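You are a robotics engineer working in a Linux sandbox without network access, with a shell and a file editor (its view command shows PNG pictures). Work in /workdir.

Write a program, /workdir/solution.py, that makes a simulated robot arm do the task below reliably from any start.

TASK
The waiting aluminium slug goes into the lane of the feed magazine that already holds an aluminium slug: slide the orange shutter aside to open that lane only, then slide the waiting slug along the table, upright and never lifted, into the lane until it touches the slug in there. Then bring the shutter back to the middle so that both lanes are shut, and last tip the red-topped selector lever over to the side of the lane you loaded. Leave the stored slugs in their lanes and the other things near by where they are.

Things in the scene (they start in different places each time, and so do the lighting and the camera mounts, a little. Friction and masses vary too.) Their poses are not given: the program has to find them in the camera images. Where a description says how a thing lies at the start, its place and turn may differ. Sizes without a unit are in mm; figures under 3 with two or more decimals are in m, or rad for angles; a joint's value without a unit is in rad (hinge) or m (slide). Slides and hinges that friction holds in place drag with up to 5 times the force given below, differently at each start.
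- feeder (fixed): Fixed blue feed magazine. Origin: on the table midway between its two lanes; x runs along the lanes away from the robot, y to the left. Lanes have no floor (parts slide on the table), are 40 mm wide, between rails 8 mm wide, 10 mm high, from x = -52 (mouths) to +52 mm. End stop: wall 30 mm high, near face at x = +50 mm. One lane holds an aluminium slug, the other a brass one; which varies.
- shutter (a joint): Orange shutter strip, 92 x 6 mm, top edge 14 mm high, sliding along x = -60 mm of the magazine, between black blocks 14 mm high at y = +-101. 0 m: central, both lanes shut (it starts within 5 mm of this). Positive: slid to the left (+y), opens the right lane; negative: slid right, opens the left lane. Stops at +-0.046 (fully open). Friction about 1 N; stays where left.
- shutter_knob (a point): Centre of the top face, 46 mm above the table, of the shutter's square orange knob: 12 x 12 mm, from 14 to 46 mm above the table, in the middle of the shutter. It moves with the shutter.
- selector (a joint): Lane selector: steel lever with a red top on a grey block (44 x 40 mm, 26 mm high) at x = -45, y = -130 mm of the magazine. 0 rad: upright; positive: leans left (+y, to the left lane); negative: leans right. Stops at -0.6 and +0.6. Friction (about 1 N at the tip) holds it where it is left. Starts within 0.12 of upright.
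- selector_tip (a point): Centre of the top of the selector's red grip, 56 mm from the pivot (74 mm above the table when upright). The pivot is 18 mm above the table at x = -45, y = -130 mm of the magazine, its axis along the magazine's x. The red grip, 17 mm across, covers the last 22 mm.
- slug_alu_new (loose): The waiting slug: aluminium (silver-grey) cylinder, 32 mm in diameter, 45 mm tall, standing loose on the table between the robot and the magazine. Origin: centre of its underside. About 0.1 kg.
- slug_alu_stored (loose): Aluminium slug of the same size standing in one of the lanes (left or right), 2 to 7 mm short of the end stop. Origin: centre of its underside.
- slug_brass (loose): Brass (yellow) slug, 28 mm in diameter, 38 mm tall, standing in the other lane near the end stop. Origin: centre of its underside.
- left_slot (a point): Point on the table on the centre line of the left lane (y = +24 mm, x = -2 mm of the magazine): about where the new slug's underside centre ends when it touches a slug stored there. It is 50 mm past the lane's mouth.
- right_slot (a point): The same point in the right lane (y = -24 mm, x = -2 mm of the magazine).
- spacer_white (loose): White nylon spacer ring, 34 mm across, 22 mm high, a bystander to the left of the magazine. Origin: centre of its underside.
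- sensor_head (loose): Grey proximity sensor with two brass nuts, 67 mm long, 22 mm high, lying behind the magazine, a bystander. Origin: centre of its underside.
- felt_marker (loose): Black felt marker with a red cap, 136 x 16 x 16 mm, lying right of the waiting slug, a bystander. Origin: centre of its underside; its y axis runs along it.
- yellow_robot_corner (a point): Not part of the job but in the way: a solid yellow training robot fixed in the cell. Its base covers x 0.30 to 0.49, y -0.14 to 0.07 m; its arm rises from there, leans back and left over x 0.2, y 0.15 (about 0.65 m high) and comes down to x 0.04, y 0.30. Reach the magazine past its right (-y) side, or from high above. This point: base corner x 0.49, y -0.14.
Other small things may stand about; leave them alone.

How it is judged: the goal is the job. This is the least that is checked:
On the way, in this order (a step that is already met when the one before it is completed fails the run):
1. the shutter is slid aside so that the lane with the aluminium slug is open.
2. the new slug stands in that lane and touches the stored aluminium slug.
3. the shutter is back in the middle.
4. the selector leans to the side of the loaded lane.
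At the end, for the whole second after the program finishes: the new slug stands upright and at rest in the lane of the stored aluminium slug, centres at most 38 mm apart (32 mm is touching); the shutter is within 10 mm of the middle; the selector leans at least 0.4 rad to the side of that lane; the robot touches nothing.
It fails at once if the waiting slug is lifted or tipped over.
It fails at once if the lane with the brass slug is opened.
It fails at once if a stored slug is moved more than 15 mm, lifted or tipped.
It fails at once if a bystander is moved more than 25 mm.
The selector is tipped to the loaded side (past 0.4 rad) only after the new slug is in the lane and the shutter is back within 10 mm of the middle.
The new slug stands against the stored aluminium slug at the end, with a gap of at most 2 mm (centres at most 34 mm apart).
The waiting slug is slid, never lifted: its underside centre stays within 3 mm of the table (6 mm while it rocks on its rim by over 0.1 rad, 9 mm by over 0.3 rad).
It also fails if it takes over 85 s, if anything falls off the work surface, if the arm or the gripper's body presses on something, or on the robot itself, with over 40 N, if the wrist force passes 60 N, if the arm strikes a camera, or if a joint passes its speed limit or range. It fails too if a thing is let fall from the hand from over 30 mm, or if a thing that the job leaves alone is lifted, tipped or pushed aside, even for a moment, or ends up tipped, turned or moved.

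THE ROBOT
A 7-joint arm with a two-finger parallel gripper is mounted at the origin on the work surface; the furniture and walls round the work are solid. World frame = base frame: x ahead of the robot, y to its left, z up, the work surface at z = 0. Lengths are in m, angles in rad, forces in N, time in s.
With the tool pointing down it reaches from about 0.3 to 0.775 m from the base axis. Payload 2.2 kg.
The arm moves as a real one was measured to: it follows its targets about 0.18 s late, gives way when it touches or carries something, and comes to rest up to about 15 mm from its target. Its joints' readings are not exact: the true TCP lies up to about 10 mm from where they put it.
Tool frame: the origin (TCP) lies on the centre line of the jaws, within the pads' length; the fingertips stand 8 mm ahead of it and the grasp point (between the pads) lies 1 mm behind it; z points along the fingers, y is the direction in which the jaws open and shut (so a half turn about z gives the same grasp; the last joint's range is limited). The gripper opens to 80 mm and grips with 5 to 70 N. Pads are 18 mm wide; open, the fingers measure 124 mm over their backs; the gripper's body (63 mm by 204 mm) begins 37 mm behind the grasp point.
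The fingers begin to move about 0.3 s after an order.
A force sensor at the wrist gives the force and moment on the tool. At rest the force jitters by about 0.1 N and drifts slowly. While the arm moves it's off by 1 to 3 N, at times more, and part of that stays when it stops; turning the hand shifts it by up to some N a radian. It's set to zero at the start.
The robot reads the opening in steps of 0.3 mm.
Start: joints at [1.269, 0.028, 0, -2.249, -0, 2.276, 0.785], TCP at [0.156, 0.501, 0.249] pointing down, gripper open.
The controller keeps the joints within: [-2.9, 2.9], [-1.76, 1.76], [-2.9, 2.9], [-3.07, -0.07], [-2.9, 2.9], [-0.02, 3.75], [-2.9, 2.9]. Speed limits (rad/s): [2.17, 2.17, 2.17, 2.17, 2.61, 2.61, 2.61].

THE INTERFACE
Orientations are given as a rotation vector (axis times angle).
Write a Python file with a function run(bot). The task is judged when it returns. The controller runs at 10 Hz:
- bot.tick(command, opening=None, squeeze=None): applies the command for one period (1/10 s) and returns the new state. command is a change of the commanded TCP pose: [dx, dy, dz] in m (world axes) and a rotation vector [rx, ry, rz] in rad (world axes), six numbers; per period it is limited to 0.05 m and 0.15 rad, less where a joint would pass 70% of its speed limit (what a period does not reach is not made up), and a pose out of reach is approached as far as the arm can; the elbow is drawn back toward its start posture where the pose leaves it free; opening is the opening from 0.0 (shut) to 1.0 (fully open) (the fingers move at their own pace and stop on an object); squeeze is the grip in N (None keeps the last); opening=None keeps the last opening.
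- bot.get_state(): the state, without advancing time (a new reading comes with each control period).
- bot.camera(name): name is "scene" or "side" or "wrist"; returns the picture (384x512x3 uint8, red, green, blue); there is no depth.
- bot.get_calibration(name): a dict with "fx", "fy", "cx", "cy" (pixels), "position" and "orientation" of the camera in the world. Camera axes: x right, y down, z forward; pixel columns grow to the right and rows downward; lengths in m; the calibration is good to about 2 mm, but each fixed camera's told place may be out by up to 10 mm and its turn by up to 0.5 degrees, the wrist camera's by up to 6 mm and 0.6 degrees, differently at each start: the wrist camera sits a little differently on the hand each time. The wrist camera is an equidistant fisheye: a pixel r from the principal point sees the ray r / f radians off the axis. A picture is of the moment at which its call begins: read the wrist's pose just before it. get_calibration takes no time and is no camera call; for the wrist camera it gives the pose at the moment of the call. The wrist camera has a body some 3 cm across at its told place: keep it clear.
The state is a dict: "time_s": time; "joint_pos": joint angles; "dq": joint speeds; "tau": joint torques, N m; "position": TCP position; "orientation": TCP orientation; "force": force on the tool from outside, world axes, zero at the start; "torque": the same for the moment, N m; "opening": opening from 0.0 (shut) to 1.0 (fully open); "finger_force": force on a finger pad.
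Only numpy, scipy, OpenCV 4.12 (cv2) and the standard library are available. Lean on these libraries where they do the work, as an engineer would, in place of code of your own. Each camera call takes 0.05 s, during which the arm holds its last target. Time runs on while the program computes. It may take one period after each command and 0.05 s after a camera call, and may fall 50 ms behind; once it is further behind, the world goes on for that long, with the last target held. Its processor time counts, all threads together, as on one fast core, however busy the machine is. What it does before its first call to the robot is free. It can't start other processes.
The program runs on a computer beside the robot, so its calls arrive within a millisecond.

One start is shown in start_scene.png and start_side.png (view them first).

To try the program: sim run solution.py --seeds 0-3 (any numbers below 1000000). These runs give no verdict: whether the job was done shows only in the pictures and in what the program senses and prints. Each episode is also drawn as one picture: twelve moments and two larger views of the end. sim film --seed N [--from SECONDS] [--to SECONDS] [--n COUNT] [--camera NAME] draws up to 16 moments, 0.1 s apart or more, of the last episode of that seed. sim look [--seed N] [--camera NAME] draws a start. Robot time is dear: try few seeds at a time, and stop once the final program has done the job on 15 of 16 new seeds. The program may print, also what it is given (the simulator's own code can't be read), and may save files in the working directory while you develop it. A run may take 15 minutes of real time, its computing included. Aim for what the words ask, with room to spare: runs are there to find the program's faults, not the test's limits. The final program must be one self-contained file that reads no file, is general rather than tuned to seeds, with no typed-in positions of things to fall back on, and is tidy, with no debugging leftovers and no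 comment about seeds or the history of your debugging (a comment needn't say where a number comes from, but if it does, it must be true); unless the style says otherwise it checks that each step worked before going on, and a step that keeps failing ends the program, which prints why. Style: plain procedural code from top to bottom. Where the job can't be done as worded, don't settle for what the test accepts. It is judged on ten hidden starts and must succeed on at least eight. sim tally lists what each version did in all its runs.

View /workdir/start_scene.png

View /workdir/start_side.png

```bash
cd /workdir; ls -la; sim --help; sim run --help; sim look --help; sim film --help; nproc; python3 -V
```

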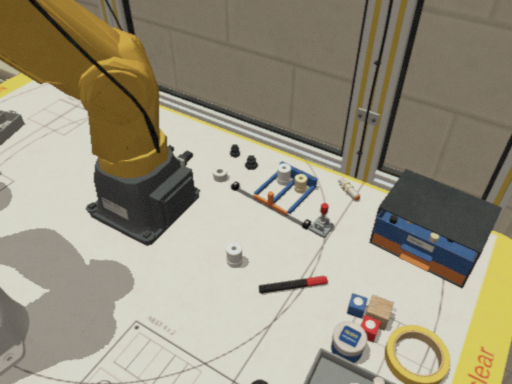

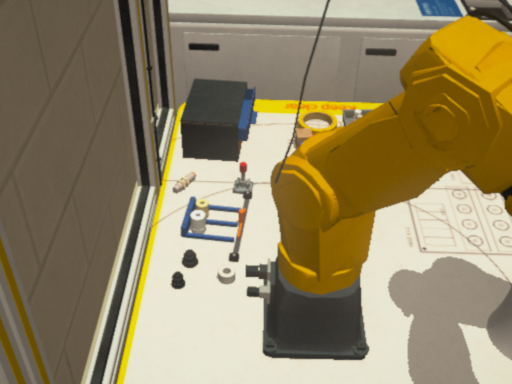

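```text
total 552
drwxr-xr-x  3 agent agent   4096 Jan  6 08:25 .
drwxr-xr-x 23 root  root    4096 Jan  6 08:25 ..
drwxr-xr-x  2 agent agent   4096 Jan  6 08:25 pics
-rw-r--r--  1 agent agent 295823 Jan  1  1970 start_scene.png
-rw-r--r--  1 agent agent 252321 Jan  1  1970 start_side.png
usage: sim [-h] {run,look,film,tally} ...

positional arguments:
  {run,look,film,tally}

options:
  -h, --help            show this help message and exit
usage: sim run [-h] [--seeds SEEDS] [--film] program

positional arguments:
  program

options:
  -h, --help     show this help message and exit
  --seeds SEEDS
  --film
usage: sim look [-h] [--seed SEED] [--camera CAMERA]

options:
  -h, --help       show this help message and exit
  --seed SEED
  --camera CAMERA
usage: sim film [-h] [--seed SEED] [--from START] [--to STOP] [--n N]
                [--camera CAMERA]

options:
  -h, --help       show this help message and exit
  --seed SEED
  --from START
  --to STOP
  --n N
  --camera CAMERA
4
Python 3.13.15
```

```bash
cd /workdir; cat > probe.py <<'E'
import numpy as np, cv2, pickle
def run(bot):
    s=bot.get_state(); print(s)
    for n in ["scene","side","wrist"]:
        print(n,bot.get_calibration(n))
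E
sim run probe.py --seeds 0; for i in 1 2 3; do sim look --seed $i; done; sim look --seed 1 --camera wrist; ls pics; sim tally; python3 -c "import cv2,scipy,matplotlib"
```

```text
seed 0: ran (1.3 s)
  peaks (forces smoothed over 0.04 s; joint_speed as a share of its limit): {'wrist_N': 0.06, 'joint_speed': 0.0}
  printed:
    {'time_s': 0.0, 'joint_pos': array([ 1.26885597e+00,  2.64451884e-02,  1.19564411e-04, -2.24803502e+00,
           -1.36459090e-07,  2.27617876e+00,  7.85421588e-01]), 'dq': array([-0.00091926, -0.00014016, -0.00072806,  0.00067643,  0.00046127,
            0.0013069 ,  0.00024846]), 'tau': array([-1.86931781e-02, -2.87762418e+01,  3.70477074e-02,  2.06186570e+01,
            4.76656495e-01,  2.19000120e+00,  1.36917500e-01]), 'position': array([0.15616537, 0.50160411, 0.25010121]), 'orientation': array([-2.52937092e+00, -1.86159658e+00, -2.14524221e-03]), 'force': array([0., 0., 0.]), 'torque': array([-0.00286245, -0.00185154, -0.00430559]), 'finger_force': 0.0, 'opening': 1.0017391304347827}
    scene {'fx': 464.2304912100371, 'fy': 464.2304912100371, 'cx': 255.96796877205531, 'cy': 187.65252400299352, 'position': array([-0.10480118, -0.66173588,  0.76696142]), 'orientation': array([-2.07582308,  1.19045219, -0.46788143])}
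    side {'fx': 626.1795779560754, 'fy': 626.1795779560754, 'cx': 257.9603582706951, 'cy': 198.84182165356265, 'position': array([0.48853363, 0.74058397, 0.92574023]), 'orientation': array([-0.00734862,  2.83995408, -1.32001565])}
    wrist {'fx': 320.43776040295995, 'fy': 320.43776040295995, 'cx': 255.48114820735861, 'cy': 193.23708040401624, 'position': array([0.19116193, 0.57971279, 0.33409361]), 'orientation': array([ 2.72216295, -0.41460812, -0.08163167])}
1 run
picture: /workdir/pics/look_1.png
picture: /workdir/pics/look_2.png
picture: /workdir/pics/look_3.png
picture: /workdir/pics/look_4.png
look_1.png
look_2.png
look_3.png
look_4.png
version 1, probe.py: 1 runs, on seeds 0; peak wrist force 0 N, highest fall 0 mm, largest shift of a thing to be left alone 0 mm
The program as it stands hasn't run.
Traceback (most recent call last):
  File "<string>", line 1, in <module>
    import cv2,scipy,matplotlib
ModuleNotFoundError: No module named 'matplotlib'
```

View /workdir/pics/look_1.png

View /workdir/pics/look_2.png

View /workdir/pics/look_3.png

View /workdir/pics/look_4.png

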